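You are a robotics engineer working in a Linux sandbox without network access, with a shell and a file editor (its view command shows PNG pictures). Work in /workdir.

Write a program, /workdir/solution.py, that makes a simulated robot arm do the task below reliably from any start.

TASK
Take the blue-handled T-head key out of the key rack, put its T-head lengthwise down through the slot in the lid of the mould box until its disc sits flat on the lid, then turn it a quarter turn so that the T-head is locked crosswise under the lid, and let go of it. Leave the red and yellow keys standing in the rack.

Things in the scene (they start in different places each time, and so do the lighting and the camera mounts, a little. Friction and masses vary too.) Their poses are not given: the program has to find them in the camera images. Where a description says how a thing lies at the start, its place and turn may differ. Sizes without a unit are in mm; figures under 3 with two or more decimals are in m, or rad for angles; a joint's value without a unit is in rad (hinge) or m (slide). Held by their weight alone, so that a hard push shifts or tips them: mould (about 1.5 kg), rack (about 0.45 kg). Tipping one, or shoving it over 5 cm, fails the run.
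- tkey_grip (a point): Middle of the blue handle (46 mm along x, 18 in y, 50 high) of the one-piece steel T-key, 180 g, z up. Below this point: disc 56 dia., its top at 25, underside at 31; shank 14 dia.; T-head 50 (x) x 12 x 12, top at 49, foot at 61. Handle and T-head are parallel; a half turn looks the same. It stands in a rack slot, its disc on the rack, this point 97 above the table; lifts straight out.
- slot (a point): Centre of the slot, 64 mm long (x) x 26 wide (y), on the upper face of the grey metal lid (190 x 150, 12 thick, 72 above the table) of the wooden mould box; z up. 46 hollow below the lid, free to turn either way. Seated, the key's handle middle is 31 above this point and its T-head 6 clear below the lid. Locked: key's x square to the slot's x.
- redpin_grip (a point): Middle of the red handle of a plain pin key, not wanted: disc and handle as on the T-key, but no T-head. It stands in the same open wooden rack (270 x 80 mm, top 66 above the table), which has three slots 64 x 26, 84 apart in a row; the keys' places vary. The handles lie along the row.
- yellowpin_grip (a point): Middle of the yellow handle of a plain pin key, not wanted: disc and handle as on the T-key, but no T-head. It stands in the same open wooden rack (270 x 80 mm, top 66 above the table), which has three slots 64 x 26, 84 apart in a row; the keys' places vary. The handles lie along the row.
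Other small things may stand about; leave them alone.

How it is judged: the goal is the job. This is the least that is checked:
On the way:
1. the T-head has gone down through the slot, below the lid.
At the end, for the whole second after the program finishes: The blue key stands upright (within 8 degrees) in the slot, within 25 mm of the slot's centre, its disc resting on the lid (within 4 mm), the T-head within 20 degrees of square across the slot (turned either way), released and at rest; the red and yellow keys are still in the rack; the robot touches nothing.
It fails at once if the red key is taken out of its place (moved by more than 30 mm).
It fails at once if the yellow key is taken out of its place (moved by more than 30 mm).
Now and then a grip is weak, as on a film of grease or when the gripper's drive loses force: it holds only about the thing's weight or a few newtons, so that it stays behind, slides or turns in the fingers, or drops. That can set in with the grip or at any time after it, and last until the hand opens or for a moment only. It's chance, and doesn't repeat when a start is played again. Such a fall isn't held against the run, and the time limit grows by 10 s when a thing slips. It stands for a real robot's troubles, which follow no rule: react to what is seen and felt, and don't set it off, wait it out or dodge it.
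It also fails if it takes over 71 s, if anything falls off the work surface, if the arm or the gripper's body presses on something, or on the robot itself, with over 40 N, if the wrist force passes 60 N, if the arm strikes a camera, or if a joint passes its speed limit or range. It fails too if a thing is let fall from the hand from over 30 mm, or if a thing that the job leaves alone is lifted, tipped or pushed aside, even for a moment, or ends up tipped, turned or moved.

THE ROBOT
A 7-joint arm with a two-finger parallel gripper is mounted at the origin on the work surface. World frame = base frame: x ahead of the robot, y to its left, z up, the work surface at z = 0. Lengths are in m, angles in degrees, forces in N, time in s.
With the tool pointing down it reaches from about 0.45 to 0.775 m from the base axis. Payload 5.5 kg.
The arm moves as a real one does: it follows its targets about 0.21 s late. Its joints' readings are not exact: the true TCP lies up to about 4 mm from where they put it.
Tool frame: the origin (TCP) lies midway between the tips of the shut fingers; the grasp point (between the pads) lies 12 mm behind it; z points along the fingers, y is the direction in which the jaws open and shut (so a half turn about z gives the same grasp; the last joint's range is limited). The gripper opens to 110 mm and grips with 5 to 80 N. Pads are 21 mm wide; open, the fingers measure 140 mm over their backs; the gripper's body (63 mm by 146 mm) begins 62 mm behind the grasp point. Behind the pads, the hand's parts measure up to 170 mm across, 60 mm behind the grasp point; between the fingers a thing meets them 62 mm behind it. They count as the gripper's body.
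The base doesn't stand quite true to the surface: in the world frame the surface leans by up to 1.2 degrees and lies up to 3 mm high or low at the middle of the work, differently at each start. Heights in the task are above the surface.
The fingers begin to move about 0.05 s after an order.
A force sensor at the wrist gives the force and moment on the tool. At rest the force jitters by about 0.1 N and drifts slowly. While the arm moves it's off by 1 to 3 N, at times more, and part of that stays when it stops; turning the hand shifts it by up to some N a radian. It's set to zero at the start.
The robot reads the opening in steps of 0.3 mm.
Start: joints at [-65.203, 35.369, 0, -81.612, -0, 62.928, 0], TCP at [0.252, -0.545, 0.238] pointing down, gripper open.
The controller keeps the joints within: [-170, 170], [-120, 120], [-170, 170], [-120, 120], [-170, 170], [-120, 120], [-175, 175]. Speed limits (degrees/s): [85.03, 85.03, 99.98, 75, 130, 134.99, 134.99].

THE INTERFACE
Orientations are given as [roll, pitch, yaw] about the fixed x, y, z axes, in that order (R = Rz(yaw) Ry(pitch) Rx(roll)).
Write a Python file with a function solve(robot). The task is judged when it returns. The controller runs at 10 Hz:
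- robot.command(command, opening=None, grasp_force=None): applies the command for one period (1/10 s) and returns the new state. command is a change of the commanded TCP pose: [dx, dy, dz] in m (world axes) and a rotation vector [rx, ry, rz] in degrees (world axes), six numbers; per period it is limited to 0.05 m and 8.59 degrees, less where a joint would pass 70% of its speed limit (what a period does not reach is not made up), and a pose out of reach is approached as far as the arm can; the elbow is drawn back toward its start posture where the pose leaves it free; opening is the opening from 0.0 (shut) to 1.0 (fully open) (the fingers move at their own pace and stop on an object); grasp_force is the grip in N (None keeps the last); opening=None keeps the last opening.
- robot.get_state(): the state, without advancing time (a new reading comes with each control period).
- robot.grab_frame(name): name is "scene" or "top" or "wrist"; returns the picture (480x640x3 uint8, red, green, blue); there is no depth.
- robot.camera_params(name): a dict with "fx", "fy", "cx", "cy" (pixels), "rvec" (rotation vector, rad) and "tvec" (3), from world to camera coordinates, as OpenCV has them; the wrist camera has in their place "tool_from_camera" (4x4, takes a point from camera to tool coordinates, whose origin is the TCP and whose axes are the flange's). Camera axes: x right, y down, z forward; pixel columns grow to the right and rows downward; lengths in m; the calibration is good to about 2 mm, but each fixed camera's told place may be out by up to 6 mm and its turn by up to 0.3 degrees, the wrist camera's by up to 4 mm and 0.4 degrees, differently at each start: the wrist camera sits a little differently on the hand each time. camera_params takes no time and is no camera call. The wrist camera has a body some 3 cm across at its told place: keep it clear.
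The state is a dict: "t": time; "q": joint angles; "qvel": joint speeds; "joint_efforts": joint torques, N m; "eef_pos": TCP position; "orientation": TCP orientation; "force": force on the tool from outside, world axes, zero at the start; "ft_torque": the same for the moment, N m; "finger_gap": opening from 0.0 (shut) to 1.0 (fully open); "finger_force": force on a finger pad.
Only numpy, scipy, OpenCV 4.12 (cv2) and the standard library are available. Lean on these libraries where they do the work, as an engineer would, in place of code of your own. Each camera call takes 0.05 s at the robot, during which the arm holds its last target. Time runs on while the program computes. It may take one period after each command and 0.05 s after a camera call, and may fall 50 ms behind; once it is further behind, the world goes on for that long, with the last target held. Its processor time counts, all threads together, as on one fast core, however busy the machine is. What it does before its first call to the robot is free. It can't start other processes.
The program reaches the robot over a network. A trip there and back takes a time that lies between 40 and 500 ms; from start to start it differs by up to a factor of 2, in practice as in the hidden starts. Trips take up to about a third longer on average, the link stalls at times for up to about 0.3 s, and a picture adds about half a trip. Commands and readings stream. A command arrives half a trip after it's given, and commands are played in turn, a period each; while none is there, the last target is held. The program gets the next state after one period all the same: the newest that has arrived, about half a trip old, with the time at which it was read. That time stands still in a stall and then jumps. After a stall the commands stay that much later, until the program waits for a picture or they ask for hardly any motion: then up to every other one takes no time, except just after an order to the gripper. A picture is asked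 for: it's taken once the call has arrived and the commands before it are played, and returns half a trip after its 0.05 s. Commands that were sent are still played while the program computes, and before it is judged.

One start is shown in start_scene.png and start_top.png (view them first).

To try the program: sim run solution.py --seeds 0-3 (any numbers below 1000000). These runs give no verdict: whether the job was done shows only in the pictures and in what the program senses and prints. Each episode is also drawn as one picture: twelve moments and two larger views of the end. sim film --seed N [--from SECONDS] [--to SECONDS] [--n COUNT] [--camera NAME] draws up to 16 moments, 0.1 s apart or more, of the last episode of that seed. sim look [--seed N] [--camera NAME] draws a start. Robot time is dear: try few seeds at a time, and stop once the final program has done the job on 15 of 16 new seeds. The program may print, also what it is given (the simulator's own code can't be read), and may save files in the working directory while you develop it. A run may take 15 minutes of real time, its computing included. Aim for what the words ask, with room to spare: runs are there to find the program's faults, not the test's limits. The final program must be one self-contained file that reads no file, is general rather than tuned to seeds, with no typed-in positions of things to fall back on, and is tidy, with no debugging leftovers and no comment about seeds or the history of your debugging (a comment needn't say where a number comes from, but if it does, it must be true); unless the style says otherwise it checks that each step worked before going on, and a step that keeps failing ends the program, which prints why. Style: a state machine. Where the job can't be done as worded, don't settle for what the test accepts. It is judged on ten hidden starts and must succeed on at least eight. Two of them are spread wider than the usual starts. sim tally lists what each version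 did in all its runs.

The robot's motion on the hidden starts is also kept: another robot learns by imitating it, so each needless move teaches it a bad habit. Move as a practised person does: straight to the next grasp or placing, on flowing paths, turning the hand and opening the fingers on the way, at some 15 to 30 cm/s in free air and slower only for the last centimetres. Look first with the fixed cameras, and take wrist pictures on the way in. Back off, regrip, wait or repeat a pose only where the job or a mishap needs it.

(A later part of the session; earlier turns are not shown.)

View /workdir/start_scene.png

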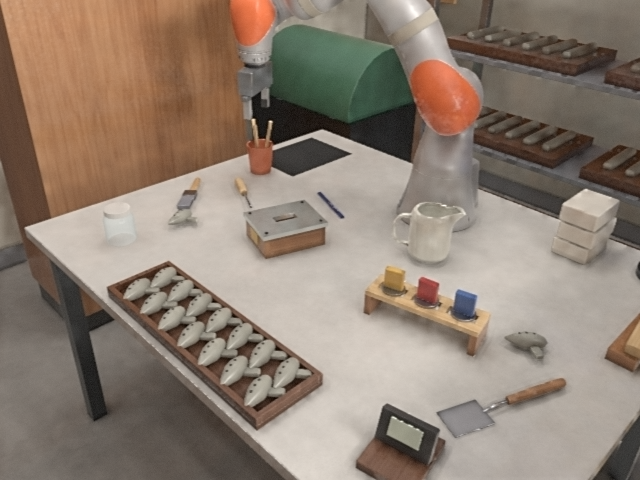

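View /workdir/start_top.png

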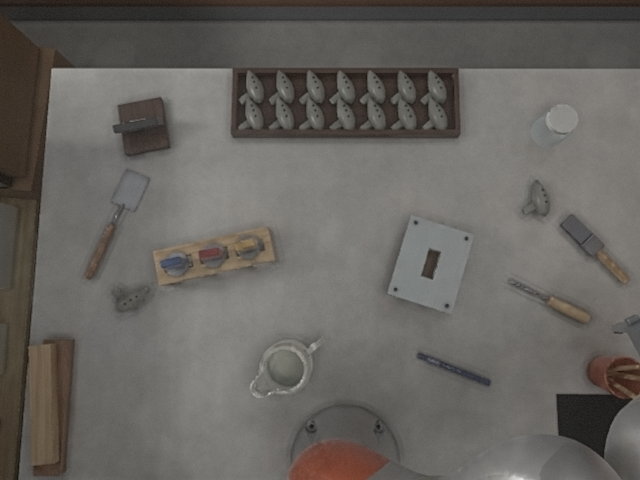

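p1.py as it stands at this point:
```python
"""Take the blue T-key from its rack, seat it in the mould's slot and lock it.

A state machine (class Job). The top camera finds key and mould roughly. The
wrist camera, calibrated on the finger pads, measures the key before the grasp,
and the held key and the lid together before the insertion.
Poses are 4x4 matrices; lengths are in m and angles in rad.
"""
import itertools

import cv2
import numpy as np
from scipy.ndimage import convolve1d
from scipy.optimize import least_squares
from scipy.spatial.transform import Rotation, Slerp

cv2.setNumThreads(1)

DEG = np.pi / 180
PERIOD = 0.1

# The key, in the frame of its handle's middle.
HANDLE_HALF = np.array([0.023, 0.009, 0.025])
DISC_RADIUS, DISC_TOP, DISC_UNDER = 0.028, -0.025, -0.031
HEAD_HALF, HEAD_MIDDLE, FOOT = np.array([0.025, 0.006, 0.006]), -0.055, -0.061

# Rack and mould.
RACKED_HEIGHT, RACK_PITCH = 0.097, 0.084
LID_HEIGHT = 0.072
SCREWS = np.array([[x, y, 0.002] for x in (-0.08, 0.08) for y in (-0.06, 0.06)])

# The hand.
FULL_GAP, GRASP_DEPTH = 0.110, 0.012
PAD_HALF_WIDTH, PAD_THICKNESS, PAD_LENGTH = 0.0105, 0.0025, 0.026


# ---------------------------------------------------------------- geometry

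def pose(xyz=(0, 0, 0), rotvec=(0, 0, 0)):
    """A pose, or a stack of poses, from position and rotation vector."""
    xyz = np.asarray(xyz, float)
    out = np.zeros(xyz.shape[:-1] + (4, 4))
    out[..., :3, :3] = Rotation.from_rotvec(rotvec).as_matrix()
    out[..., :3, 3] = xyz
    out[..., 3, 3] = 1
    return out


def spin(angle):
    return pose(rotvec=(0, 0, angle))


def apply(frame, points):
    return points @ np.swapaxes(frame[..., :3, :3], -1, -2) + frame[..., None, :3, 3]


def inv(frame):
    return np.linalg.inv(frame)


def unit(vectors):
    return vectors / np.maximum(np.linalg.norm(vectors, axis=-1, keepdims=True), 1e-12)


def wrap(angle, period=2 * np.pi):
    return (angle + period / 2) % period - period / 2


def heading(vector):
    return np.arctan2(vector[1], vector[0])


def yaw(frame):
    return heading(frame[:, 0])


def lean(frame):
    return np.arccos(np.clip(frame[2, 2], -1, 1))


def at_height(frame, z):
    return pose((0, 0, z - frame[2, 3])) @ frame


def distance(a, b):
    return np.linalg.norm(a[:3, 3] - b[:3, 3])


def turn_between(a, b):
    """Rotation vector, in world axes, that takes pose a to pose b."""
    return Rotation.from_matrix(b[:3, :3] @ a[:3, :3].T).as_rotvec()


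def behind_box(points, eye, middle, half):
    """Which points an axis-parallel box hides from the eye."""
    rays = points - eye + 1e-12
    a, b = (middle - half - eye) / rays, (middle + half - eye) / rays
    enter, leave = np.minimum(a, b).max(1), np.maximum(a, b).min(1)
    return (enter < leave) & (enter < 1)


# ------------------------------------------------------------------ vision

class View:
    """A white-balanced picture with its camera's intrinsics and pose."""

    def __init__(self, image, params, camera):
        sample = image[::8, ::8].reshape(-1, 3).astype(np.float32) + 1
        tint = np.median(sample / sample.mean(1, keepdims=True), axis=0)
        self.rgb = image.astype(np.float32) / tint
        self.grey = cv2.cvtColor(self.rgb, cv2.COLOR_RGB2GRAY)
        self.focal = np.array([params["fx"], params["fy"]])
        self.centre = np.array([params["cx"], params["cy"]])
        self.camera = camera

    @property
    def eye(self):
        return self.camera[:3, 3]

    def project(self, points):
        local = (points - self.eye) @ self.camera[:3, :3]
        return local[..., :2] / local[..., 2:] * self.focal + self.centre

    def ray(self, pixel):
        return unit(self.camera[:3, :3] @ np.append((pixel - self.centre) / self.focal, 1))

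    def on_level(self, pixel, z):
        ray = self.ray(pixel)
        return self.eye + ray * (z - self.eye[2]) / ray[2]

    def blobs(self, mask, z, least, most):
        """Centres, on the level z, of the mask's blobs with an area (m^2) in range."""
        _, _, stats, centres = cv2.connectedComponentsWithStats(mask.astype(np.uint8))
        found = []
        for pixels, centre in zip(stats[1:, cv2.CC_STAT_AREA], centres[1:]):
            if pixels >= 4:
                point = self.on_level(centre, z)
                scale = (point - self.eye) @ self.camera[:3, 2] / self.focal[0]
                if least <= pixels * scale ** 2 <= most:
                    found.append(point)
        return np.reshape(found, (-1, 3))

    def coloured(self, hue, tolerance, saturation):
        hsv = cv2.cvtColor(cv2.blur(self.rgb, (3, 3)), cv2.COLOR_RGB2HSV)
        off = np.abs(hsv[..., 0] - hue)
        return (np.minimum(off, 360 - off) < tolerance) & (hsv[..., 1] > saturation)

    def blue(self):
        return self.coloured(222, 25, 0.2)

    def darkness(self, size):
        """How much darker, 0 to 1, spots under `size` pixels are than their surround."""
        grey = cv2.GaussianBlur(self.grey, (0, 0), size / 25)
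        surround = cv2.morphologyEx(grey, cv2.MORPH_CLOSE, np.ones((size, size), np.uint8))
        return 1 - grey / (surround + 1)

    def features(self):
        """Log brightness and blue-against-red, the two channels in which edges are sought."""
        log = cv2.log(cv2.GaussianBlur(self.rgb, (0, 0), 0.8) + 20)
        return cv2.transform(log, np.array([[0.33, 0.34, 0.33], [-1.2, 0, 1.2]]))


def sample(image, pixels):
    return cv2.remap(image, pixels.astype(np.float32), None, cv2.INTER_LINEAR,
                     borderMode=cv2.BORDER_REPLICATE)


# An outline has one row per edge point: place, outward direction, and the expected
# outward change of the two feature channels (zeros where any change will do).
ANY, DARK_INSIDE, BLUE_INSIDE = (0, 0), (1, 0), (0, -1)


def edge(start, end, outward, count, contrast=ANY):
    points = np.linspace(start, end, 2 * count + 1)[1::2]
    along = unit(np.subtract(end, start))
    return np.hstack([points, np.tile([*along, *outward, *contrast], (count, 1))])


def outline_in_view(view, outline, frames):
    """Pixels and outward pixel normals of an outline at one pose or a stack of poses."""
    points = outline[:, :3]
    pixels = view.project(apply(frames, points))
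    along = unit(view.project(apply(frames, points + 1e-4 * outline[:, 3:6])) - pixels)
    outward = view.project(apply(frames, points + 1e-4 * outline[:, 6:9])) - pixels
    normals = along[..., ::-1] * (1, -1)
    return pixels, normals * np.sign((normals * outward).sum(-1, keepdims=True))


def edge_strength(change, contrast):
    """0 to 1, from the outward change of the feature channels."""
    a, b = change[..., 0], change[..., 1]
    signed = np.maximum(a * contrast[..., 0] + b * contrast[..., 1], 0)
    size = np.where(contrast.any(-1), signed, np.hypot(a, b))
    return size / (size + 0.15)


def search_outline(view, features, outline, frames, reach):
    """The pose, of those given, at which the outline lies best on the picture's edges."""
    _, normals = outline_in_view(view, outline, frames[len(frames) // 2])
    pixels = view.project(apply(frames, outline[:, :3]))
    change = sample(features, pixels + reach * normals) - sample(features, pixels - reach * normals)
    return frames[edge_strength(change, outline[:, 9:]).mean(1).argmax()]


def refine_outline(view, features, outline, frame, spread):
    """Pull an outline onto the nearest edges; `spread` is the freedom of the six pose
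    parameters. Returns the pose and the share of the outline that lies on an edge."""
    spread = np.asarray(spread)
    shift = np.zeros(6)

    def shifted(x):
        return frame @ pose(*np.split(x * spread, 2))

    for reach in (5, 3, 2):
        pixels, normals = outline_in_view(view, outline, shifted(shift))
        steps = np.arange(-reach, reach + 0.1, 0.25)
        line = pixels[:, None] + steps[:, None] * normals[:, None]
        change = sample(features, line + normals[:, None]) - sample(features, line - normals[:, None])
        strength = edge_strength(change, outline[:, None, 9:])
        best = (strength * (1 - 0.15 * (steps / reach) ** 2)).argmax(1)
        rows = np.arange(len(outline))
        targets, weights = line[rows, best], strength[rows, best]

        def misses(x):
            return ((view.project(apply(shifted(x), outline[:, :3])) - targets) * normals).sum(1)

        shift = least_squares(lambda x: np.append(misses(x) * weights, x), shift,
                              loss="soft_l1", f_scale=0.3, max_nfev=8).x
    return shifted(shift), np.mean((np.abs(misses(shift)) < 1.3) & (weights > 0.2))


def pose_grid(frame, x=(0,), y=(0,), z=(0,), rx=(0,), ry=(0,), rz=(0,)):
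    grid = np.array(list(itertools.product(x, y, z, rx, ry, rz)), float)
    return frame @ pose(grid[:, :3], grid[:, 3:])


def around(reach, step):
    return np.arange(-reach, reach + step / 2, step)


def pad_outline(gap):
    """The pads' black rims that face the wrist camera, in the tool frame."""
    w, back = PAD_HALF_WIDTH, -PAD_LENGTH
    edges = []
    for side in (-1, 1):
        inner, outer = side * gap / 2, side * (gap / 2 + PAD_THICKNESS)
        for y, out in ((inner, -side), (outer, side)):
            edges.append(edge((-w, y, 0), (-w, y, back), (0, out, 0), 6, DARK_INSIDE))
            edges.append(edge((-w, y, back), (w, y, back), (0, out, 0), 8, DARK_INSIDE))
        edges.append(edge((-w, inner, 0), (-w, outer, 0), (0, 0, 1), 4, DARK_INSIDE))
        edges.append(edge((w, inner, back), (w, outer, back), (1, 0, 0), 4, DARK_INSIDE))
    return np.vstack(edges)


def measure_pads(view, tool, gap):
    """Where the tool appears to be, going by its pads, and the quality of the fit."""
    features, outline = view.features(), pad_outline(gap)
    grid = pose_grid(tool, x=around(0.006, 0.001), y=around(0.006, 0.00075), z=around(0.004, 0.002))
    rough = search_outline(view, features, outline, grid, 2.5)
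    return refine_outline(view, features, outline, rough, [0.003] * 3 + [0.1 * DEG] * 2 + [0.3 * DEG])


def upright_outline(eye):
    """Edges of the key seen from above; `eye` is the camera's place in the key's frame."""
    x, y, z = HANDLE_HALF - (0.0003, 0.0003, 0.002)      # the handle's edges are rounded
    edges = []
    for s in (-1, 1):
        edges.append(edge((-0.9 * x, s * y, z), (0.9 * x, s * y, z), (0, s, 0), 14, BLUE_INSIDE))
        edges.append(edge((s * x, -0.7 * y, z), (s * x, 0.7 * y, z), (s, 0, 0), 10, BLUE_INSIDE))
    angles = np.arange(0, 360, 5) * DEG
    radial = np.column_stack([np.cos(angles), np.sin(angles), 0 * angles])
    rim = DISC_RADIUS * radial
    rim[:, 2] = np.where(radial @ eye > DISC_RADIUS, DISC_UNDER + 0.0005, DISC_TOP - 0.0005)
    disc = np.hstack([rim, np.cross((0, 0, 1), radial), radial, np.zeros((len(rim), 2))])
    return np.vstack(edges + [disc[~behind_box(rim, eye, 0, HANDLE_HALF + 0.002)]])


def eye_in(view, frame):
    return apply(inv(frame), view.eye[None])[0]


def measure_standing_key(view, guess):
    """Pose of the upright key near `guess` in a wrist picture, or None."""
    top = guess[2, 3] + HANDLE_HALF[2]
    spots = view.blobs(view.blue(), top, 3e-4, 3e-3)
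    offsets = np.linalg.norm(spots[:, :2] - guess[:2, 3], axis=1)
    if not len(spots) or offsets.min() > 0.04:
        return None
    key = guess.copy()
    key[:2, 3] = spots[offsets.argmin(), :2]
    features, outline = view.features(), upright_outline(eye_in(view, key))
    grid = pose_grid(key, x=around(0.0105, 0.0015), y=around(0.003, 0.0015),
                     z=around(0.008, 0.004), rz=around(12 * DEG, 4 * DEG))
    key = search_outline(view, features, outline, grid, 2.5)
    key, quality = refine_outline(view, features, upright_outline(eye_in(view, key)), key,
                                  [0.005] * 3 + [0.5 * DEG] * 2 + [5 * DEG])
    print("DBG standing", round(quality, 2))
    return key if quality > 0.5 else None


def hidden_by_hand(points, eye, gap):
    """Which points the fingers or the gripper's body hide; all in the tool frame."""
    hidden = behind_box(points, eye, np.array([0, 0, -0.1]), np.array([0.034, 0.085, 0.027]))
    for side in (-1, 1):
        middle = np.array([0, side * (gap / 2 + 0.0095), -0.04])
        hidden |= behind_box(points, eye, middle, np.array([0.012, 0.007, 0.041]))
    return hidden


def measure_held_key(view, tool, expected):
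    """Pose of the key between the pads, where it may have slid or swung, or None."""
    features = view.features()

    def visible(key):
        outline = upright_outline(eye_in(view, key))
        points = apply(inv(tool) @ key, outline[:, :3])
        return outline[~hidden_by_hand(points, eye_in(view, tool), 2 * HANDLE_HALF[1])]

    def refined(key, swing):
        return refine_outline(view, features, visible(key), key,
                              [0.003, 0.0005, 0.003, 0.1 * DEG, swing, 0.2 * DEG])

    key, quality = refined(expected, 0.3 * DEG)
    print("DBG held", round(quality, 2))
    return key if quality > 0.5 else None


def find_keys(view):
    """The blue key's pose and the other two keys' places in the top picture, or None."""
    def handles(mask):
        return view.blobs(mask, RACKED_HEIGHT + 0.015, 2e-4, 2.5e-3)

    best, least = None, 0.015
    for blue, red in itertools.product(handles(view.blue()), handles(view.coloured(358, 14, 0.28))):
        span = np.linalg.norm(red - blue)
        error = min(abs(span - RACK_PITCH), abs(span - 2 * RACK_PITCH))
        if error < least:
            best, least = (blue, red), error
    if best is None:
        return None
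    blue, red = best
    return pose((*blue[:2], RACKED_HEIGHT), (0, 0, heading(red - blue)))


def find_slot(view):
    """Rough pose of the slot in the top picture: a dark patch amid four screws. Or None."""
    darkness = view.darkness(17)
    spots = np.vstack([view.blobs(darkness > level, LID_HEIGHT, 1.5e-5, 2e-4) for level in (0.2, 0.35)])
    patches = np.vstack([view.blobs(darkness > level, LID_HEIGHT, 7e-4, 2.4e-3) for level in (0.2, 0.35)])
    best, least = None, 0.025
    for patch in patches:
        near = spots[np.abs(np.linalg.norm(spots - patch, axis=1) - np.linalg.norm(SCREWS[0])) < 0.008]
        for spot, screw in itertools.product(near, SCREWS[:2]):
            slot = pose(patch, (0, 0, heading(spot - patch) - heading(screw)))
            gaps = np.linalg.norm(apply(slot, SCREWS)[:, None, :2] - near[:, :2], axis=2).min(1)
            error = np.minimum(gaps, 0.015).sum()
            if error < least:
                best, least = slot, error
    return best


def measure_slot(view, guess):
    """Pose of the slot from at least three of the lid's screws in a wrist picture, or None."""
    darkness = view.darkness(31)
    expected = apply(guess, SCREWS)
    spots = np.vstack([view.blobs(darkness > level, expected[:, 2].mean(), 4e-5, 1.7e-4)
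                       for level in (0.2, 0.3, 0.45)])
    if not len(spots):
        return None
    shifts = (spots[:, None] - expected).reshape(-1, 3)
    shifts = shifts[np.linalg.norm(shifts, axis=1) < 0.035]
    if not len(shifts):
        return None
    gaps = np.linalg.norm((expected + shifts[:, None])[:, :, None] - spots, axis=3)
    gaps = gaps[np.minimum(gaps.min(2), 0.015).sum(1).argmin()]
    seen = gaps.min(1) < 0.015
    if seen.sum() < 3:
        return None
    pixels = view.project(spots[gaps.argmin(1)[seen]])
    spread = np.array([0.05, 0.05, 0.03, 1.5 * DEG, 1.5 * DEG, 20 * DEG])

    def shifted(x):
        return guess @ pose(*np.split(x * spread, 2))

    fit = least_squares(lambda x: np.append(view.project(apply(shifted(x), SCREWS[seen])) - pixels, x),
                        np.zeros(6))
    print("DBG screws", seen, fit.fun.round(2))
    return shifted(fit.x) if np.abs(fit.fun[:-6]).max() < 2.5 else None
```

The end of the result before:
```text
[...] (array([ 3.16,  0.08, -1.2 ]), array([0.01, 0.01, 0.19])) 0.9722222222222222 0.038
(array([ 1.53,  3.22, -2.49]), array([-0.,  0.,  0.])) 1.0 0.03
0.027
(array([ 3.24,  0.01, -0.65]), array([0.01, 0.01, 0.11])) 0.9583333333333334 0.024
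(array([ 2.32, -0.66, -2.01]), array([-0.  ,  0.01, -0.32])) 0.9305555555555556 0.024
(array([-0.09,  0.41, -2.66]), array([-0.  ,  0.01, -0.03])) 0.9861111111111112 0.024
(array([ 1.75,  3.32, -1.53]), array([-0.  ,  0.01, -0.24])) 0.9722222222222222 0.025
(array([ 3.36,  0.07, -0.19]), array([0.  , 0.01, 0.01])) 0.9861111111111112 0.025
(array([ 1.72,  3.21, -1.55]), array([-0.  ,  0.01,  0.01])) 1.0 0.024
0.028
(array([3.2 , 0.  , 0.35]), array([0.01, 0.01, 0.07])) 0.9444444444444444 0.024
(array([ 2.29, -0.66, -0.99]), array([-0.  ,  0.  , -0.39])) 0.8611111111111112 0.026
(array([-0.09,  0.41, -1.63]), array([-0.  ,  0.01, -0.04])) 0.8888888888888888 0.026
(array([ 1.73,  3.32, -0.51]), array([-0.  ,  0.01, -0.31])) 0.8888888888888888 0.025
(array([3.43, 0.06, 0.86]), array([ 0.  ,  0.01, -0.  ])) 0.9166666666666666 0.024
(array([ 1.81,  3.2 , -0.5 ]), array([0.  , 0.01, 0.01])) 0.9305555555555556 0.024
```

```bash
cd /workdir; cat > t2.py <<'E'
import p1,time
from p1 import *
import pickle,glob
np.set_printoptions(precision=2,suppress=True,linewidth=200)
def show(T): return None if T is None else (T[:3,3]*1e3, Rotation.from_matrix(T[:3,:3]).as_euler('xyz',degrees=True))
def tp(s): return pose(s['eef_pos'],Rotation.from_euler('xyz',s['orientation'],degrees=True).as_rotvec())
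out=[]
def draw(im,v,P):
    o=cv2.resize(im[80:430,200:500,::-1],None,fx=2,fy=2,interpolation=cv2.INTER_CUBIC)
    for u in (v.project(P)+.5-[200,80])*2: cv2.circle(o,tuple(u.astype(int).tolist()),1,(0,0,255),-1)
    out.append(o)
for f in sorted(glob.glob('data/ex*')):
    P=pickle.load(open(f,'rb'))[1]
    p=P[0][2];v=View(P[0][1],p,inv(pose(p['tvec'],p['rvec'])));key=find_keys(v);slot=find_slot(v)
    p=P[2][2];T,q=measure_pads(View(P[2][1],p,p['tool_from_camera']),np.eye(4),.055);M=inv(T)@p['tool_from_camera']
    for i in(1,3,2):
        v=View(P[i][1],p,tp(P[i][4])@M);t=time.time();k=measure_standing_key(v,key);print(show(k),time.time()-t)
    draw(P[2][1],v,apply(k,upright_outline(eye_in(v,k))[:,:3]))
    h=inv(tp(P[5][4]))@k;print(show(h)); h=pose((h[0,3],0,h[2,3]),(np.pi,0,0))
    for i in(5,6,7,8):
        tool=tp(P[i][4]);v=View(P[i][1],p,tool@M);k=measure_held_key(v,tool,tool@h);print(show(inv(tool)@k))
        if i>6:
            s=measure_slot(v,slot);print('slot',show(s))
            E=np.vstack([edge((a*x,-y,0),(a*x,y,0),(0,0,0),8)[:,:3] for a in(-1,1) for x,y in((.095,.075),(.032,.013))]+[edge((-x,a*y,0),(x,a*y,0),(0,0,0),12)[:,:3] for a in(-1,1) for x,y in((.095,.075),(.032,.013))])
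            draw(P[i][1],v,np.vstack([apply(k,upright_outline(eye_in(v,k))[:,:3]),apply(slot if s is None else s,np.vstack([E,SCREWS]))]))
cv2.imwrite('m.png',np.vstack([np.hstack(out[:3]),np.hstack(out[3:])]))
E
python3 t2.py
```

View /workdir/m.png

```text
DBG standing 0.99
(array([526.68, 308.49,  99.38]), array([  -0.3 ,    1.86, -101.28])) 0.05894112586975098
DBG standing 1.0
(array([526.48, 307.67,  97.92]), array([  -0.23,    2.17, -100.94])) 0.04041576385498047
DBG standing 0.98
(array([526.31, 307.46,  99.33]), array([  -0.24,    1.85, -101.37])) 0.042745351791381836
(array([ -5.  ,  -7.84, -14.28]), array([ 179.75,   -1.94, -175.99]))
DBG held 0.93
(array([ -3.94,  -0.52, -11.86]), array([-179.99,    0.06,   -0.  ]))
DBG held 0.92
(array([ -4.82,  -0.22, -14.06]), array([-180.  ,    0.43,    0.  ]))
DBG held 0.86
(array([ -3.98,  -0.4 , -12.41]), array([-179.98,    0.19,   -0.01]))
DBG screws [ True  True  True False] [-0.06  0.02  0.05  0.02  0.01 -0.04  0.04  0.15 -0.08 -0.07 -0.15  0.01]
slot (array([ 593.5 , -246.63,   69.53]), array([ -0.1 ,  -0.23, 147.29]))
DBG held 0.81
(array([ -3.88,  -0.47, -12.28]), array([-179.97,    0.31,   -0.01]))
DBG screws [ True  True  True False] [-0.04  0.01  0.03  0.01  0.01 -0.03  0.06  0.12 -0.15 -0.06 -0.14 -0.  ]
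slot (array([ 593.55, -244.93,   67.55]), array([ -0.09,  -0.21, 147.06]))
DBG standing 0.96
(array([621.33,  89.95,  93.99]), array([  -0.56,    0.23, -104.87])) 0.04689979553222656
DBG standing 0.85
(array([620.6 ,  88.67,  93.53]), array([  -0.2 ,    0.27, -104.83])) 0.041464805603027344
DBG standing 0.96
(array([620.86,  88.85,  94.39]), array([  -0.5 ,    0.07, -104.15])) 0.04771709442138672
(array([-6.31,  8.48, -9.26]), array([ 179.5 ,   -0.16, -179.85]))
DBG held 0.92
(array([-6.56, -0.01, -9.25]), array([-179.99,    0.01,   -0.  ]))
DBG held 0.92
(array([-6.4 , -0.11, -8.78]), array([-179.97,   -0.32,   -0.02]))
DBG held 0.73
(array([-7.16, -0.04, -9.7 ]), array([-179.99,   -0.03,   -0.01]))
DBG screws [ True  True False  True] [ 0.02  0.32  0.22 -0.32 -0.3  -0.    0.12  0.26  0.01 -0.01 -0.46  0.01]
slot (array([ 521.47, -263.42,   72.43]), array([  -0.02,   -0.69, -143.78]))
DBG held 0.74
(array([-7.13, -0.01, -9.66]), array([-179.99,   -0.08,   -0.01]))
DBG screws [ True  True  True  True] [-0.42 -0.77 -0.01  0.19  1.52  0.27 -0.99  0.44  0.09  0.25 -0.03  0.14 -0.63 -0.02]
slot (array([ 521.96, -262.06,   71.12]), array([   0.21,   -0.95, -144.34]))
```

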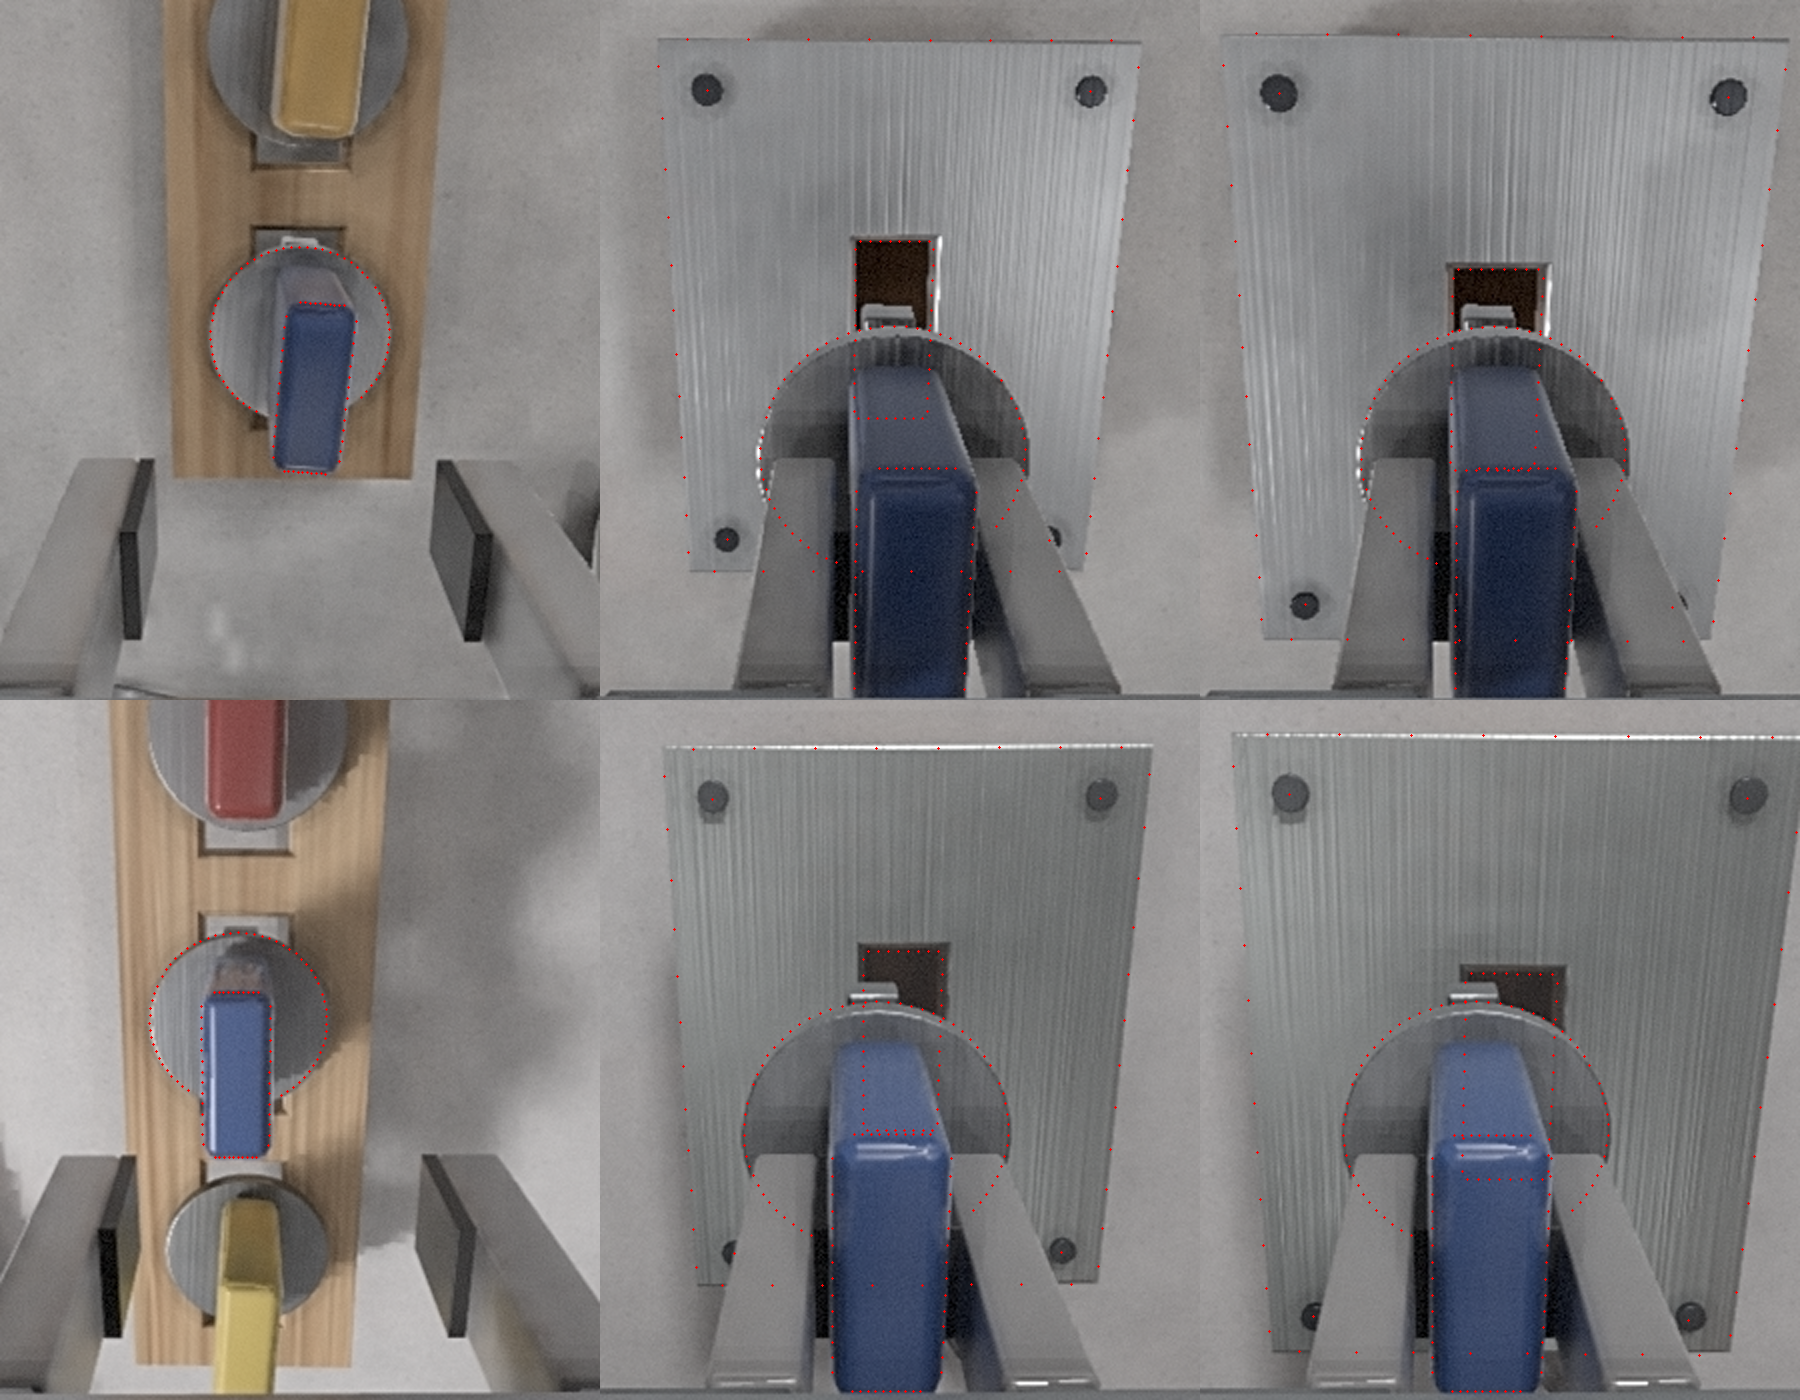

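```bash
cd /workdir; python3 - <<'E'
s=open('p1.py').read()
a=s.index('def upright_outline'); b=s.index('def eye_in')
s=s[:a]+'''def box_outline(eye, middle, half, rounding, contrast):
    """The edges of a rounded box that face the eye."""
    edges = []
    for along, (s, t) in itertools.product(range(3), itertools.product((-1, 1), repeat=2)):
        axis, first, second = np.roll(np.eye(3), -along, axis=0) * [[1], [s], [t]]
        core = middle + (first + second) * (half - rounding)
        sight = unit(eye - core)
        side, front = sorted((first, second), key=lambda normal: normal @ sight)
        if front @ sight < 0.05:
            continue
        outward = unit(side * (front @ sight) - front * min(side @ sight, 0))
        reach = half[along] - rounding
        # Seen at a grazing angle a face mirrors its surroundings and loses its colour.
        coloured = front @ sight > 0.5 and side @ sight < 0.25
        edges.append(edge(core + rounding * outward - reach * axis,
                          core + rounding * outward + reach * axis,
                          outward, 5 + int(reach / 0.003), contrast if coloured else ANY))
    return np.vstack(edges)


def key_outline(eye):
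    """The key's visible edges; `eye` is the camera's place in the key's frame."""
    handle = box_outline(eye, np.zeros(3), HANDLE_HALF - 0.0002, 0.003, BLUE_INSIDE)
    head_middle = np.array([0, 0, HEAD_MIDDLE])
    head = box_outline(eye, head_middle, HEAD_HALF, 0.001, ANY)
    angles = np.arange(0, 360, 5) * DEG
    radial = np.column_stack([np.cos(angles), np.sin(angles), 0 * angles])
    rim = DISC_RADIUS * radial
    under = (radial @ eye > DISC_RADIUS) == (eye[2] > DISC_TOP)
    rim[:, 2] = np.where(under, DISC_UNDER + 0.0005, DISC_TOP - 0.0005)
    disc = np.hstack([rim, np.cross((0, 0, 1), radial), radial, np.zeros((len(rim), 2))])

    def clear_of_disc(part):
        rays = part[:, :3] - eye
        share = ((DISC_TOP + DISC_UNDER) / 2 - eye[2]) / (rays[:, 2] + 1e-12)
        radius = np.linalg.norm(eye[:2] + share[:, None] * rays[:, :2], axis=1)
        return part[(share < 0) | (share > 1) | (radius > DISC_RADIUS + 0.0015)]

    steel = np.vstack([disc, clear_of_disc(head)])
    return np.vstack([clear_of_disc(handle), steel[~behind_box(steel[:, :3], eye, 0, HANDLE_HALF + 0.001)]])


'''+s[b:]
s=s.replace('upright_outline','key_outline')
a=s.index('    def refined(key, swing)'); b=s.index('def find_keys')
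s=s[:a]+'''    def refined(key, swing):
        return refine_outline(view, features, visible(key), key,
                              [0.003, 0.0005, 0.003, 0.1 * DEG, swing, 0.2 * DEG])

    key, quality = refined(expected, 0.3 * DEG)
    grid = pose_grid(expected, x=around(0.012, 0.0015), z=np.arange(-0.033, 0.013, 0.003),
                     ry=around(24 * DEG, 4 * DEG))
    moved, moved_quality = refined(search_outline(view, features, visible(expected), grid, 2.5), 2 * DEG)
    print("DBG held", round(quality, 2), round(moved_quality, 2), (inv(expected) @ moved)[:3, 3].round(4), (turn_between(expected, moved) / DEG).round(1))
    if moved_quality > quality + 0.08:
        key, quality = moved, moved_quality
    return key if quality > 0.4 else None


'''+s[b:]
open('p1.py','w').write(s)
E
sed -i 's/upright_outline/key_outline/g' t2.py; python3 t2.py | grep -v screws
cat > p2.py <<'E'


# ------------------------------------------------------------------ motion

SHOULDER_HEIGHT, UPPER_ARM, FOREARM, WRIST_TO_TCP = 0.36, 0.42, 0.40, 0.2835
JOINT_RANGE = np.array([170, 120, 170, 120, 170, 120, 175]) * DEG
JOINT_PACE = 0.58 * np.array([85, 85, 100, 75, 130, 135, 135]) * DEG
FAST, NEAR, TURN_RATE = 0.28, 0.10, 72 * DEG
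INNER_REACH = 0.47
DOWN = pose(rotvec=(np.pi, 0, 0))


def joints_for(tool):
    """Joint angles, elbow up, for a tool pose; good enough to choose and to time moves."""
    wrist = tool[:3, 3] - WRIST_TO_TCP * tool[:3, 2] - (0, 0, SHOULDER_HEIGHT)
    cosine = (wrist @ wrist - UPPER_ARM ** 2 - FOREARM ** 2) / (2 * UPPER_ARM * FOREARM)
    elbow = np.arccos(np.clip(cosine, -1, 1))
    shoulder = (np.arctan2(np.hypot(*wrist[:2]), wrist[2])
                - np.arctan2(FOREARM * np.sin(elbow), UPPER_ARM + FOREARM * np.cos(elbow)))
    forearm = Rotation.from_euler("ZY", (heading(wrist), shoulder + elbow))
    hand = (forearm.inv() * Rotation.from_matrix(tool[:3, :3])).as_euler("ZYZ")
    return np.array([heading(wrist), shoulder, 0, -elbow, *hand])


def joint_margin(tool):
    return (JOINT_RANGE - np.abs(joints_for(tool))).min()


def plan(start, legs):
    """Poses, one a period, along the (pose, speed) legs, with corners and ends smoothed."""
    times, knots = [0.0], [start]
    for goal, speed in legs:
        origin = knots[-1]
        shift, turn = goal[:3, 3] - origin[:3, 3], turn_between(origin, goal)
        duration = max(np.linalg.norm(shift) / speed, np.linalg.norm(turn) / TURN_RATE, 1e-3)
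        pieces = int(duration / 0.3) + 1
        for share in np.arange(1, pieces + 1) / pieces:
            knot = pose(rotvec=share * turn) @ origin
            knot[:3, 3] = origin[:3, 3] + share * shift
            joint_time = (np.abs(wrap(joints_for(knot) - joints_for(knots[-1]))) / JOINT_PACE).max()
            times.append(times[-1] + max(duration / pieces, joint_time))
            knots.append(knot)
    knots = np.array(knots)
    window = np.hanning(9)[1:-1]
    ticks = np.clip(np.arange(-2, np.ceil(times[-1] / PERIOD) + 4) * PERIOD, 0, times[-1])
    places = np.column_stack([np.interp(ticks, times, knots[:, i, 3]) for i in range(3)])
    turns = Slerp(times, Rotation.from_matrix(knots[:, :3, :3]))(ticks).as_matrix()
    places, turns = (convolve1d(a, window / window.sum(), axis=0, mode="nearest") for a in (places, turns))
    return pose(places, Rotation.from_matrix(turns).as_rotvec())


def sweep(start, goal, speed=FAST):
    """Legs from start to goal, bowed outward where the straight line runs too near the base."""
    shares = np.linspace(0, 1, 9)[1:-1]
    line = start[:3, 3] + shares[:, None] * (goal[:3, 3] - start[:3, 3])
    bow = 4 * shares * (1 - shares)
    inner = min(INNER_REACH, np.hypot(*start[:2, 3]), np.hypot(*goal[:2, 3]))
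    depth = max(((inner - np.hypot(line[:, 0], line[:, 1])) / bow).max(), 0)
    places = line + depth * bow[:, None] * unit(line * (1, 1, 0))
    turns = Rotation.from_rotvec(shares[:, None] * turn_between(start, goal)) * Rotation.from_matrix(start[:3, :3])
    return [(knot, speed) for knot in (*pose(places, turns.as_rotvec()), goal)]


def handiest(tools, start):
    """Index of the tool pose that takes the least turning and keeps the last joint in range."""
    def cost(tool):
        turn = turn_between(start, tool)
        last = joints_for(start)[6] + wrap(heading(tool[:, 3]) - heading(start[:, 3])) - turn[2]
        return np.linalg.norm(turn) + 100 * max(abs(last) - 155 * DEG, 0)
    return int(np.argmin([cost(tool) for tool in tools]))


class Arm:
    """The robot, driven by absolute tool poses."""

    def __init__(self, robot):
        self.robot = robot
        self.state = robot.get_state()
        self.target = self.tool
        self.mount = None

    @property
    def tool(self):
        turn = Rotation.from_euler("xyz", self.state["orientation"], degrees=True)
        return pose(self.state["eef_pos"], turn.as_rotvec())

    @property
    def gap(self):
        return self.state["finger_gap"] * FULL_GAP

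    @property
    def force(self):
        return np.asarray(self.state["force"])

    def step(self, target, gap=None, grip=None):
        change = np.append(target[:3, 3] - self.target[:3, 3], turn_between(self.target, target) / DEG)
        self.state = self.robot.command(change, None if gap is None else gap / FULL_GAP, grip)
        self.target = target

    def move(self, legs, gap=None, grip=None, until=lambda: False):
        """Follow the legs. Brakes and returns True as soon as `until` holds."""
        for target in plan(self.target, legs):
            stride = target[:3, 3] - self.target[:3, 3]
            self.step(target, gap, grip)
            gap = grip = None
            if until():
                while np.linalg.norm(stride) > 0.006:
                    stride = stride - 0.006 * unit(stride)
                    self.step(pose(stride) @ self.target)
                return True
        return False

    def hold(self, periods, gap=None, grip=None, until=lambda: False):
        """Stay put for at most so many periods. Returns True as soon as `until` holds."""
        for _ in range(periods):
            self.step(self.target, gap, grip)
            gap = grip = None
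            if until():
                return True
        return False

    def fixed_view(self, name):
        params = self.robot.camera_params(name)
        image = self.robot.grab_frame(name)
        self.state = self.robot.get_state()
        return View(image, params, inv(pose(params["tvec"], params["rvec"])))

    def wrist_view(self):
        """A wrist picture; the first one that shows the pads well calibrates the mount."""
        self.hold(2)
        params = self.robot.camera_params("wrist")
        image = self.robot.grab_frame("wrist")
        self.state = self.robot.get_state()

        def still():
            return np.abs(self.state["qvel"]).max() < 1.5

        if not still():
            self.hold(8, until=still)
        if distance(self.tool, self.target) > 0.002 or np.linalg.norm(turn_between(self.tool, self.target)) > DEG:
            print("DBG resync", distance(self.tool, self.target), turn_between(self.tool, self.target) / DEG)
            self.target = self.tool
        told = np.asarray(params["tool_from_camera"])
        if self.mount is None and self.gap > 0.04:
            seen, quality = measure_pads(View(image, params, told), np.eye(4), self.gap)
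            print("DBG pads", seen[:3, 3].round(4), round(quality, 2))
            if quality > 0.6:
                self.mount = inv(seen) @ told
        return View(image, params, self.tool @ (told if self.mount is None else self.mount))


# ----------------------------------------------------------- state machine

OPEN_GAP = 0.055
GRIP, SEATING_GRIP = 20, 8          # N; the light grip lets the key give way as the disc lands
TOUCH_FORCE, STIFFNESS = 5, 18e3    # N, N/m
LOOK_RISE = 0.075                   # from the grasp up to where the wrist camera sees the whole key
TOP_GRASP = pose((0, 0, -GRASP_DEPTH - 0.002)) @ DOWN       # the tool in the key's frame
SEATED = pose((0, 0, -DISC_UNDER))                          # the key in the slot's frame
HALF_TURNS = (np.eye(4), spin(np.pi))
MAX_VISITS = 5


class GiveUp(Exception):
    """The job cannot go on; the message says why."""


def raised(frame, rise):
    return pose((0, 0, rise)) @ frame


class Job:
    """Each state is a method that does one step, checks it and returns the next state."""

    def __init__(self, robot):
        self.arm = Arm(robot)
        self.key = None         # the key in the world, while it is not held
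        self.held = None        # the key in the tool frame, while it is held
        self.slot = None

    def run(self):
        visits = {}
        state = self.survey
        while state:
            visits[state] = visits.get(state, 0) + 1
            if visits[state] > MAX_VISITS:
                raise GiveUp(f"step '{state.__name__}' was tried {MAX_VISITS} times")
            print(f"{self.arm.state['t']:5.1f} s  {state.__name__}")
            state = state()

    def lost(self):
        return self.arm.gap < 0.012

    def tool_for(self, key):
        return key @ inv(self.held)

    def survey(self):
        view = self.arm.fixed_view("top")
        self.key, self.slot = find_keys(view), find_slot(view)
        if self.key is None or self.slot is None:
            return self.survey
        return self.approach

    def approach(self):
        arm = self.arm
        keys = [self.key @ half for half in HALF_TURNS]
        self.key = keys[handiest([key @ TOP_GRASP for key in keys], arm.target)]
        arm.move(sweep(arm.target, raised(self.key @ TOP_GRASP, LOOK_RISE)), gap=OPEN_GAP)
        key = measure_standing_key(arm.wrist_view(), self.key)
        if key is None:
            return self.relocate
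        self.key = key
        return self.grasp

    def grasp(self):
        arm = self.arm
        tool = self.key @ TOP_GRASP
        arm.move([(raised(tool, 0.04), 1.5 * NEAR), (tool, NEAR)])
        arm.hold(1)
        arm.hold(15, gap=0, grip=GRIP, until=lambda: self.lost() or (arm.gap < 0.02 and arm.state["finger_force"] > GRIP / 2))
        if self.lost():
            return self.relocate
        self.held = inv(TOP_GRASP)
        return self.carry

    def hover(self):
        return raised(self.tool_for(self.slot @ SEATED), 0.08) @ pose((0.025, 0, 0))

    def carry(self):
        arm = self.arm
        slots = [self.slot @ half for half in HALF_TURNS]
        self.slot = slots[handiest([self.tool_for(slot) for slot in slots], arm.target)]
        clear = raised(arm.target, 0.12)
        if arm.move([(raised(arm.target, 0.03), 1.5 * NEAR), (clear, 0.2), *sweep(clear, self.hover())], until=self.lost):
            return self.relocate
        return self.align

    def align(self):
        arm = self.arm
        view = arm.wrist_view()
        if self.lost():
            return self.relocate
        key, slot = measure_held_key(view, arm.tool, arm.tool @ self.held), measure_slot(view, self.slot)
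        if key is None or slot is None:
            return self.align
        self.held, self.slot = inv(arm.tool) @ key, slot
        print("DBG held", self.held[:3, 3].round(4), self.held[:3, 2].round(3), slot[:3, 3].round(4), slot[:3, 2].round(3), self.key[:3, 2].round(3))
        return self.insert

    def insert(self):
        arm = self.arm
        idle = arm.force[2]

        def above_seat(rise):
            return self.tool_for(self.slot @ raised(SEATED, rise))

        def touched():
            return arm.force[2] - idle > TOUCH_FORCE or self.lost()

        depth = DISC_UNDER - FOOT
        legs = [(above_seat(depth + 0.01), NEAR), (above_seat(0.003), 0.025), (above_seat(-0.001), 0.01), (above_seat(-0.007), 0.004)]
        stopped = arm.move(legs, grip=SEATING_GRIP, until=touched) or arm.hold(8, until=touched)
        if self.lost():
            return self.relocate
        rise = arm.tool[2, 3] - above_seat(0)[2, 3]
        print("DBG seat", stopped, round(rise * 1e3, 1), arm.force - idle)
        if not stopped or rise > 0.005:
            arm.move([(above_seat(depth + 0.02), NEAR), (self.hover(), NEAR)], grip=GRIP)
            return self.align
        return self.turn

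    def turn(self):
        arm = self.arm
        eased = raised(arm.target, 0.0007)
        key = eased @ self.held
        self.key = min((key @ spin(s * np.pi / 2) for s in (-1, 1)), key=lambda k: abs(joints_for(self.tool_for(k))[6]))
        arm.move([(eased, NEAR), (self.tool_for(self.key), NEAR)])
        return self.release

    def release(self):
        arm = self.arm
        arm.hold(1)
        arm.hold(15, gap=OPEN_GAP, grip=GRIP, until=lambda: arm.gap > 0.03)
        arm.move([(raised(arm.target, LOOK_RISE), 0.2)])
        return self.verify

    def verify(self):
        view = self.arm.wrist_view()
        key = measure_standing_key(view, self.key)
        if key is None:
            return self.relocate
        off = inv(self.slot @ SEATED) @ key
        print("DBG final", (off[:3, 3] * 1e3).round(1), round(yaw(off) / DEG, 1), round(lean(off) / DEG, 1))
        return None

    def relocate(self):
        self.arm.hold(5, gap=OPEN_GAP)
        self.arm.wrist_view(), self.arm.fixed_view("top"), self.arm.fixed_view("scene")
        raise GiveUp("lost")


def solve(robot):
    try:
        Job(robot).run()
    except GiveUp as reason:
        print(f"Stopped: {reason}")
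E
cat > rec.py <<'E'


import pickle as _pk, traceback as _tb
class _Rec:
    def __init__(s,r): s.r=r; s.log=[]; s.pics=[]
    def get_state(s): return s.r.get_state()
    def camera_params(s,n): return s.r.camera_params(n)
    def command(s,c,opening=None,grasp_force=None):
        if 'HOOK' in globals(): c,opening,grasp_force=HOOK(s,c,opening,grasp_force)
        st=s.r.command(c,opening,grasp_force); s.log.append((c,opening,grasp_force,st)); return st
    def grab_frame(s,n):
        im=s.r.grab_frame(n); s.pics.append((n,im,s.r.camera_params(n),len(s.log),s.r.get_state())); return im
_solve=solve
def solve(robot):
    r=_Rec(robot); r.h=h=int(abs(robot.camera_params('top')['tvec'][1])*1e7)%100000; print('REC',h)
    try: _solve(r)
    except Exception: print(_tb.format_exc())
    finally: _pk.dump((r.log,r.pics),open(f'data/r_{h}.pkl','wb'))
E
cat p1.py p2.py rec.py > dev.py; sim run dev.py --seeds 1-4
```

```text
DBG standing 0.92
(array([526.56, 307.93, 100.99]), array([  -0.16,    0.86, -100.11])) 0.1187746524810791
DBG standing 0.85
(array([526.44, 306.82,  99.62]), array([   0.03,    0.83, -100.2 ])) 0.08844947814941406
DBG standing 0.91
(array([526.23, 306.95, 100.82]), array([  -0.05,    0.86, -100.08])) 0.08474850654602051
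(array([ -5.52,  -7.85, -15.78]), array([ 179.95,   -0.95, -177.28]))
DBG held 0.82 0.79 [ 0.  0. -0.] [-0.7  0.2  0.2]
(array([ -4.29,  -0.19, -14.88]), array([-179.86,   -0.05,   -0.1 ]))
DBG held 0.79 0.84 [0. 0. 0.] [-0.3  0.2  0. ]
(array([ -4.85,   0.04, -18.3 ]), array([-179.92,   -0.05,   -0.02]))
DBG held 0.82 0.85 [ 0.   -0.    0.01] [-1.  -1.5  0. ]
(array([ -5.03,  -0.08, -15.92]), array([-179.89,    0.8 ,   -0.17]))
slot (array([ 593.5 , -246.63,   69.53]), array([ -0.1 ,  -0.23, 147.29]))
DBG held 0.78 0.86 [ 0. -0.  0.] [-1.  -1.5  0. ]
(array([ -4.09,   0.11, -20.61]), array([-179.96,   -1.79,   -0.04]))
slot (array([ 593.55, -244.93,   67.55]), array([ -0.09,  -0.21, 147.06]))
DBG standing 0.91
(array([621.21,  90.06,  94.18]), array([  -0.31,    0.36, -106.04])) 0.07111954689025879
DBG standing 0.88
(array([620.5 ,  88.88,  93.76]), array([  -0.08,   -0.  , -105.54])) 0.07438230514526367
DBG standing 0.88
(array([620.63,  88.95,  94.98]), array([  -0.3 ,    0.23, -106.18])) 0.0718989372253418
(array([-6.27,  8.25, -9.85]), array([ 179.7 ,   -0.32, -177.82]))
DBG held 0.91 0.88 [-0.  0.  0.] [-0.1  0.  -0. ]
(array([ -6.79,  -0.04, -10.91]), array([-179.99,   -0.04,    0.  ]))
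DBG held 0.86 0.87 [-0.  0. -0.] [-0.5  0.1  0. ]
(array([ -6.58,  -0.1 , -10.33]), array([-179.98,   -0.28,   -0.01]))
DBG held 0.81 0.78 [-0. -0.  0.] [ 0.3 -0.6  0. ]
(array([ -6.96,   0.14, -12.51]), array([-179.92,   -0.72,   -0.03]))
slot (array([ 521.47, -263.42,   72.43]), array([  -0.02,   -0.69, -143.78]))
DBG held 0.77 0.79 [-0. -0.  0.] [ 0.4 -0.6  0.1]
(array([ -7.13,   0.14, -13.  ]), array([-179.92,   -0.63,   -0.06]))
slot (array([ 521.96, -262.06,   71.12]), array([   0.21,   -0.95, -144.34]))
seed 1: ran (23.42 s, 0.27 s of it while the program computed)
  peaks (forces smoothed over 0.04 s; joint_speed as a share of its limit): {'wrist_N': 36.69, 'joint_speed': 0.46}
  printed:
    REC 52464
      0.0 s  survey
      0.3 s  approach
    DBG pads [ 0.0015  0.0032 -0.0025] 0.99
    DBG standing 0.89
      4.4 s  grasp
      6.5 s  carry
      9.0 s  align
    DBG held 0.94 0.91 [-0.0018 -0.0003  0.0028] [-0.2  0.2  0. ]
    DBG screws [ True  True  True False] [ 0.13 -0.05 -0.1  -0.04 -0.03  0.11 -0.09 -0.28  0.02  0.11  0.41 -0.02]
    DBG held [-0.0023  0.0003 -0.0207] [-0.039  0.    -0.999] [ 0.5232 -0.2632  0.0725] [0.01  0.004 1.   ] [ 0.001 -0.002  1.   ]
      9.7 s  insert
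    DBG seat True 12.9 [-2.33750859  3.29979874 16.20458725]
     13.8 s  align
    DBG held 0.87 0.88 [0.001  0.0001 0.0022] [-1.7  2.4  0.1]
    DBG screws [ True  True  True  True] [ 0.15  0.07  0.04 -0.29  0.21  0.2  -0.43  0.07  0.01  0.02  0.02  0.03
     -0.1   0.01]
    DBG held [-0.0026  0.0002 -0.0193] [-0.037  0.    -0.999] [ 0.523  -0.2621  0.073 ] [0.009 0.002 1.   ] [ 0.001 -0.002  1.   ]
     14.6 s  insert
    DBG seat True 1.3 [-1.93465388  3.76390038 16.73243426]
     17.6 s  turn
     19.6 s  release
     21.1 s  verify
    DBG standing 0.88
    DBG final [0.3 0.2 0.5] 89.2 0.9
seed 2: ran (21.12 s, 0.24 s of it while the program computed)
  peaks (forces smoothed over 0.04 s; joint_speed as a share of its limit): {'wrist_N': 15.05, 'joint_speed': 0.46}
  printed:
    REC 9101
      0.0 s  survey
      0.4 s  approach
    DBG pads [ 0.0032  0.0001 -0.0012] 0.99
    DBG standing 0.83
      5.0 s  grasp
      7.2 s  carry
     10.4 s  align
    DBG held 0.71 0.81 [ 0.0025  0.0005 -0.0043] [-1.3 -1.9  0. ]
    DBG screws [ True  True  True  True] [ 0.01  0.11  0.02 -0.06 -0.1  -0.11  0.06  0.05  0.05  0.14 -0.09 -0.28
      0.01  0.01]
    DBG held [ 0.0025 -0.0005 -0.0097] [ 0.04   0.    -0.999] [ 0.5934 -0.2463  0.0693] [-0.004 -0.006  1.   ] [ 0.005 -0.012  1.   ]
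     11.1 s  insert
    DBG seat True -4.0 [0.12076311 2.07350657 6.79788257]
     15.2 s  turn
     17.1 s  release
     18.8 s  verify
    DBG standing 0.85
    DBG final [ 0.1 -2.6 -1.4] 89.3 0.8
seed 3: ran (18.27 s, 0.1 s of it while the program computed)
  peaks (forces smoothed over 0.04 s; joint_speed as a share of its limit): {'wrist_N': 15.24, 'joint_speed': 0.46}
  printed:
    REC 62773
      0.0 s  survey
      0.3 s  approach
    DBG pads [-0.      0.0005 -0.0031] 0.9
    DBG standing 0.93
      4.1 s  grasp
      6.1 s  carry
      9.0 s  align
    DBG held 0.72 0.89 [ 0.0012 -0.0001  0.0002] [-0.4  3.   0. ]
    DBG screws [ True  True  True  True] [ 0.33  0.12  0.17 -1.1   1.27  0.6  -1.88  0.57  0.02 -0.01 -0.07 -0.25
     -0.98 -0.03]
    DBG held [ 0.0012  0.0001 -0.0142] [ 0.053 -0.    -0.999] [ 0.5414 -0.3045  0.0699] [-0.026  0.004  1.   ] [-0.023 -0.007  1.   ]
      9.8 s  insert
    DBG seat True 1.4 [2.75032314 2.55551049 7.85426675]
     12.7 s  turn
     14.6 s  release
     16.1 s  verify
    DBG standing 0.84
    DBG final [-0.6 -0.3 -3.6] 90.0 1.0
seed 4: ran (20.26 s, 0.17 s of it while the program computed)
  peaks (forces smoothed over 0.04 s; joint_speed as a share of its limit): {'wrist_N': 16.28, 'joint_speed': 0.52}
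  printed:
    REC 674
      0.0 s  survey
      0.4 s  approach
    DBG pads [-0.0006  0.0006  0.0014] 0.97
    DBG standing 0.85
      5.3 s  grasp
      7.4 s  carry
     10.7 s  align
    DBG held 0.77 0.83 [-0.0002 -0.0001 -0.0053] [-0.1 -0.1  0. ]
    DBG screws [ True  True  True  True] [-0.01 -0.04  0.08 -0.02  0.15  0.19 -0.24 -0.1  -0.12 -0.03  0.14  0.35
     -0.32 -0.01]
    DBG held [-0.0008  0.0003 -0.0112] [ 0.002  0.    -1.   ] [ 0.5695 -0.2738  0.0762] [0.012 0.003 1.   ] [-0.001  0.001  1.   ]
     11.5 s  insert
    DBG seat True 4.7 [-0.27047532  3.10053156  9.34237509]
     14.4 s  turn
     16.2 s  release
     18.0 s  verify
    DBG standing 0.81
    DBG final [0.  0.3 1.2] 90.0 0.2
seed 1 drawn, picture: /workdir/pics/film_10_1.png
seed 2 drawn, picture: /workdir/pics/film_10_2.png
seed 3 drawn, picture: /workdir/pics/film_10_3.png
seed 4 drawn, picture: /workdir/pics/film_10_4.png
4 run
```

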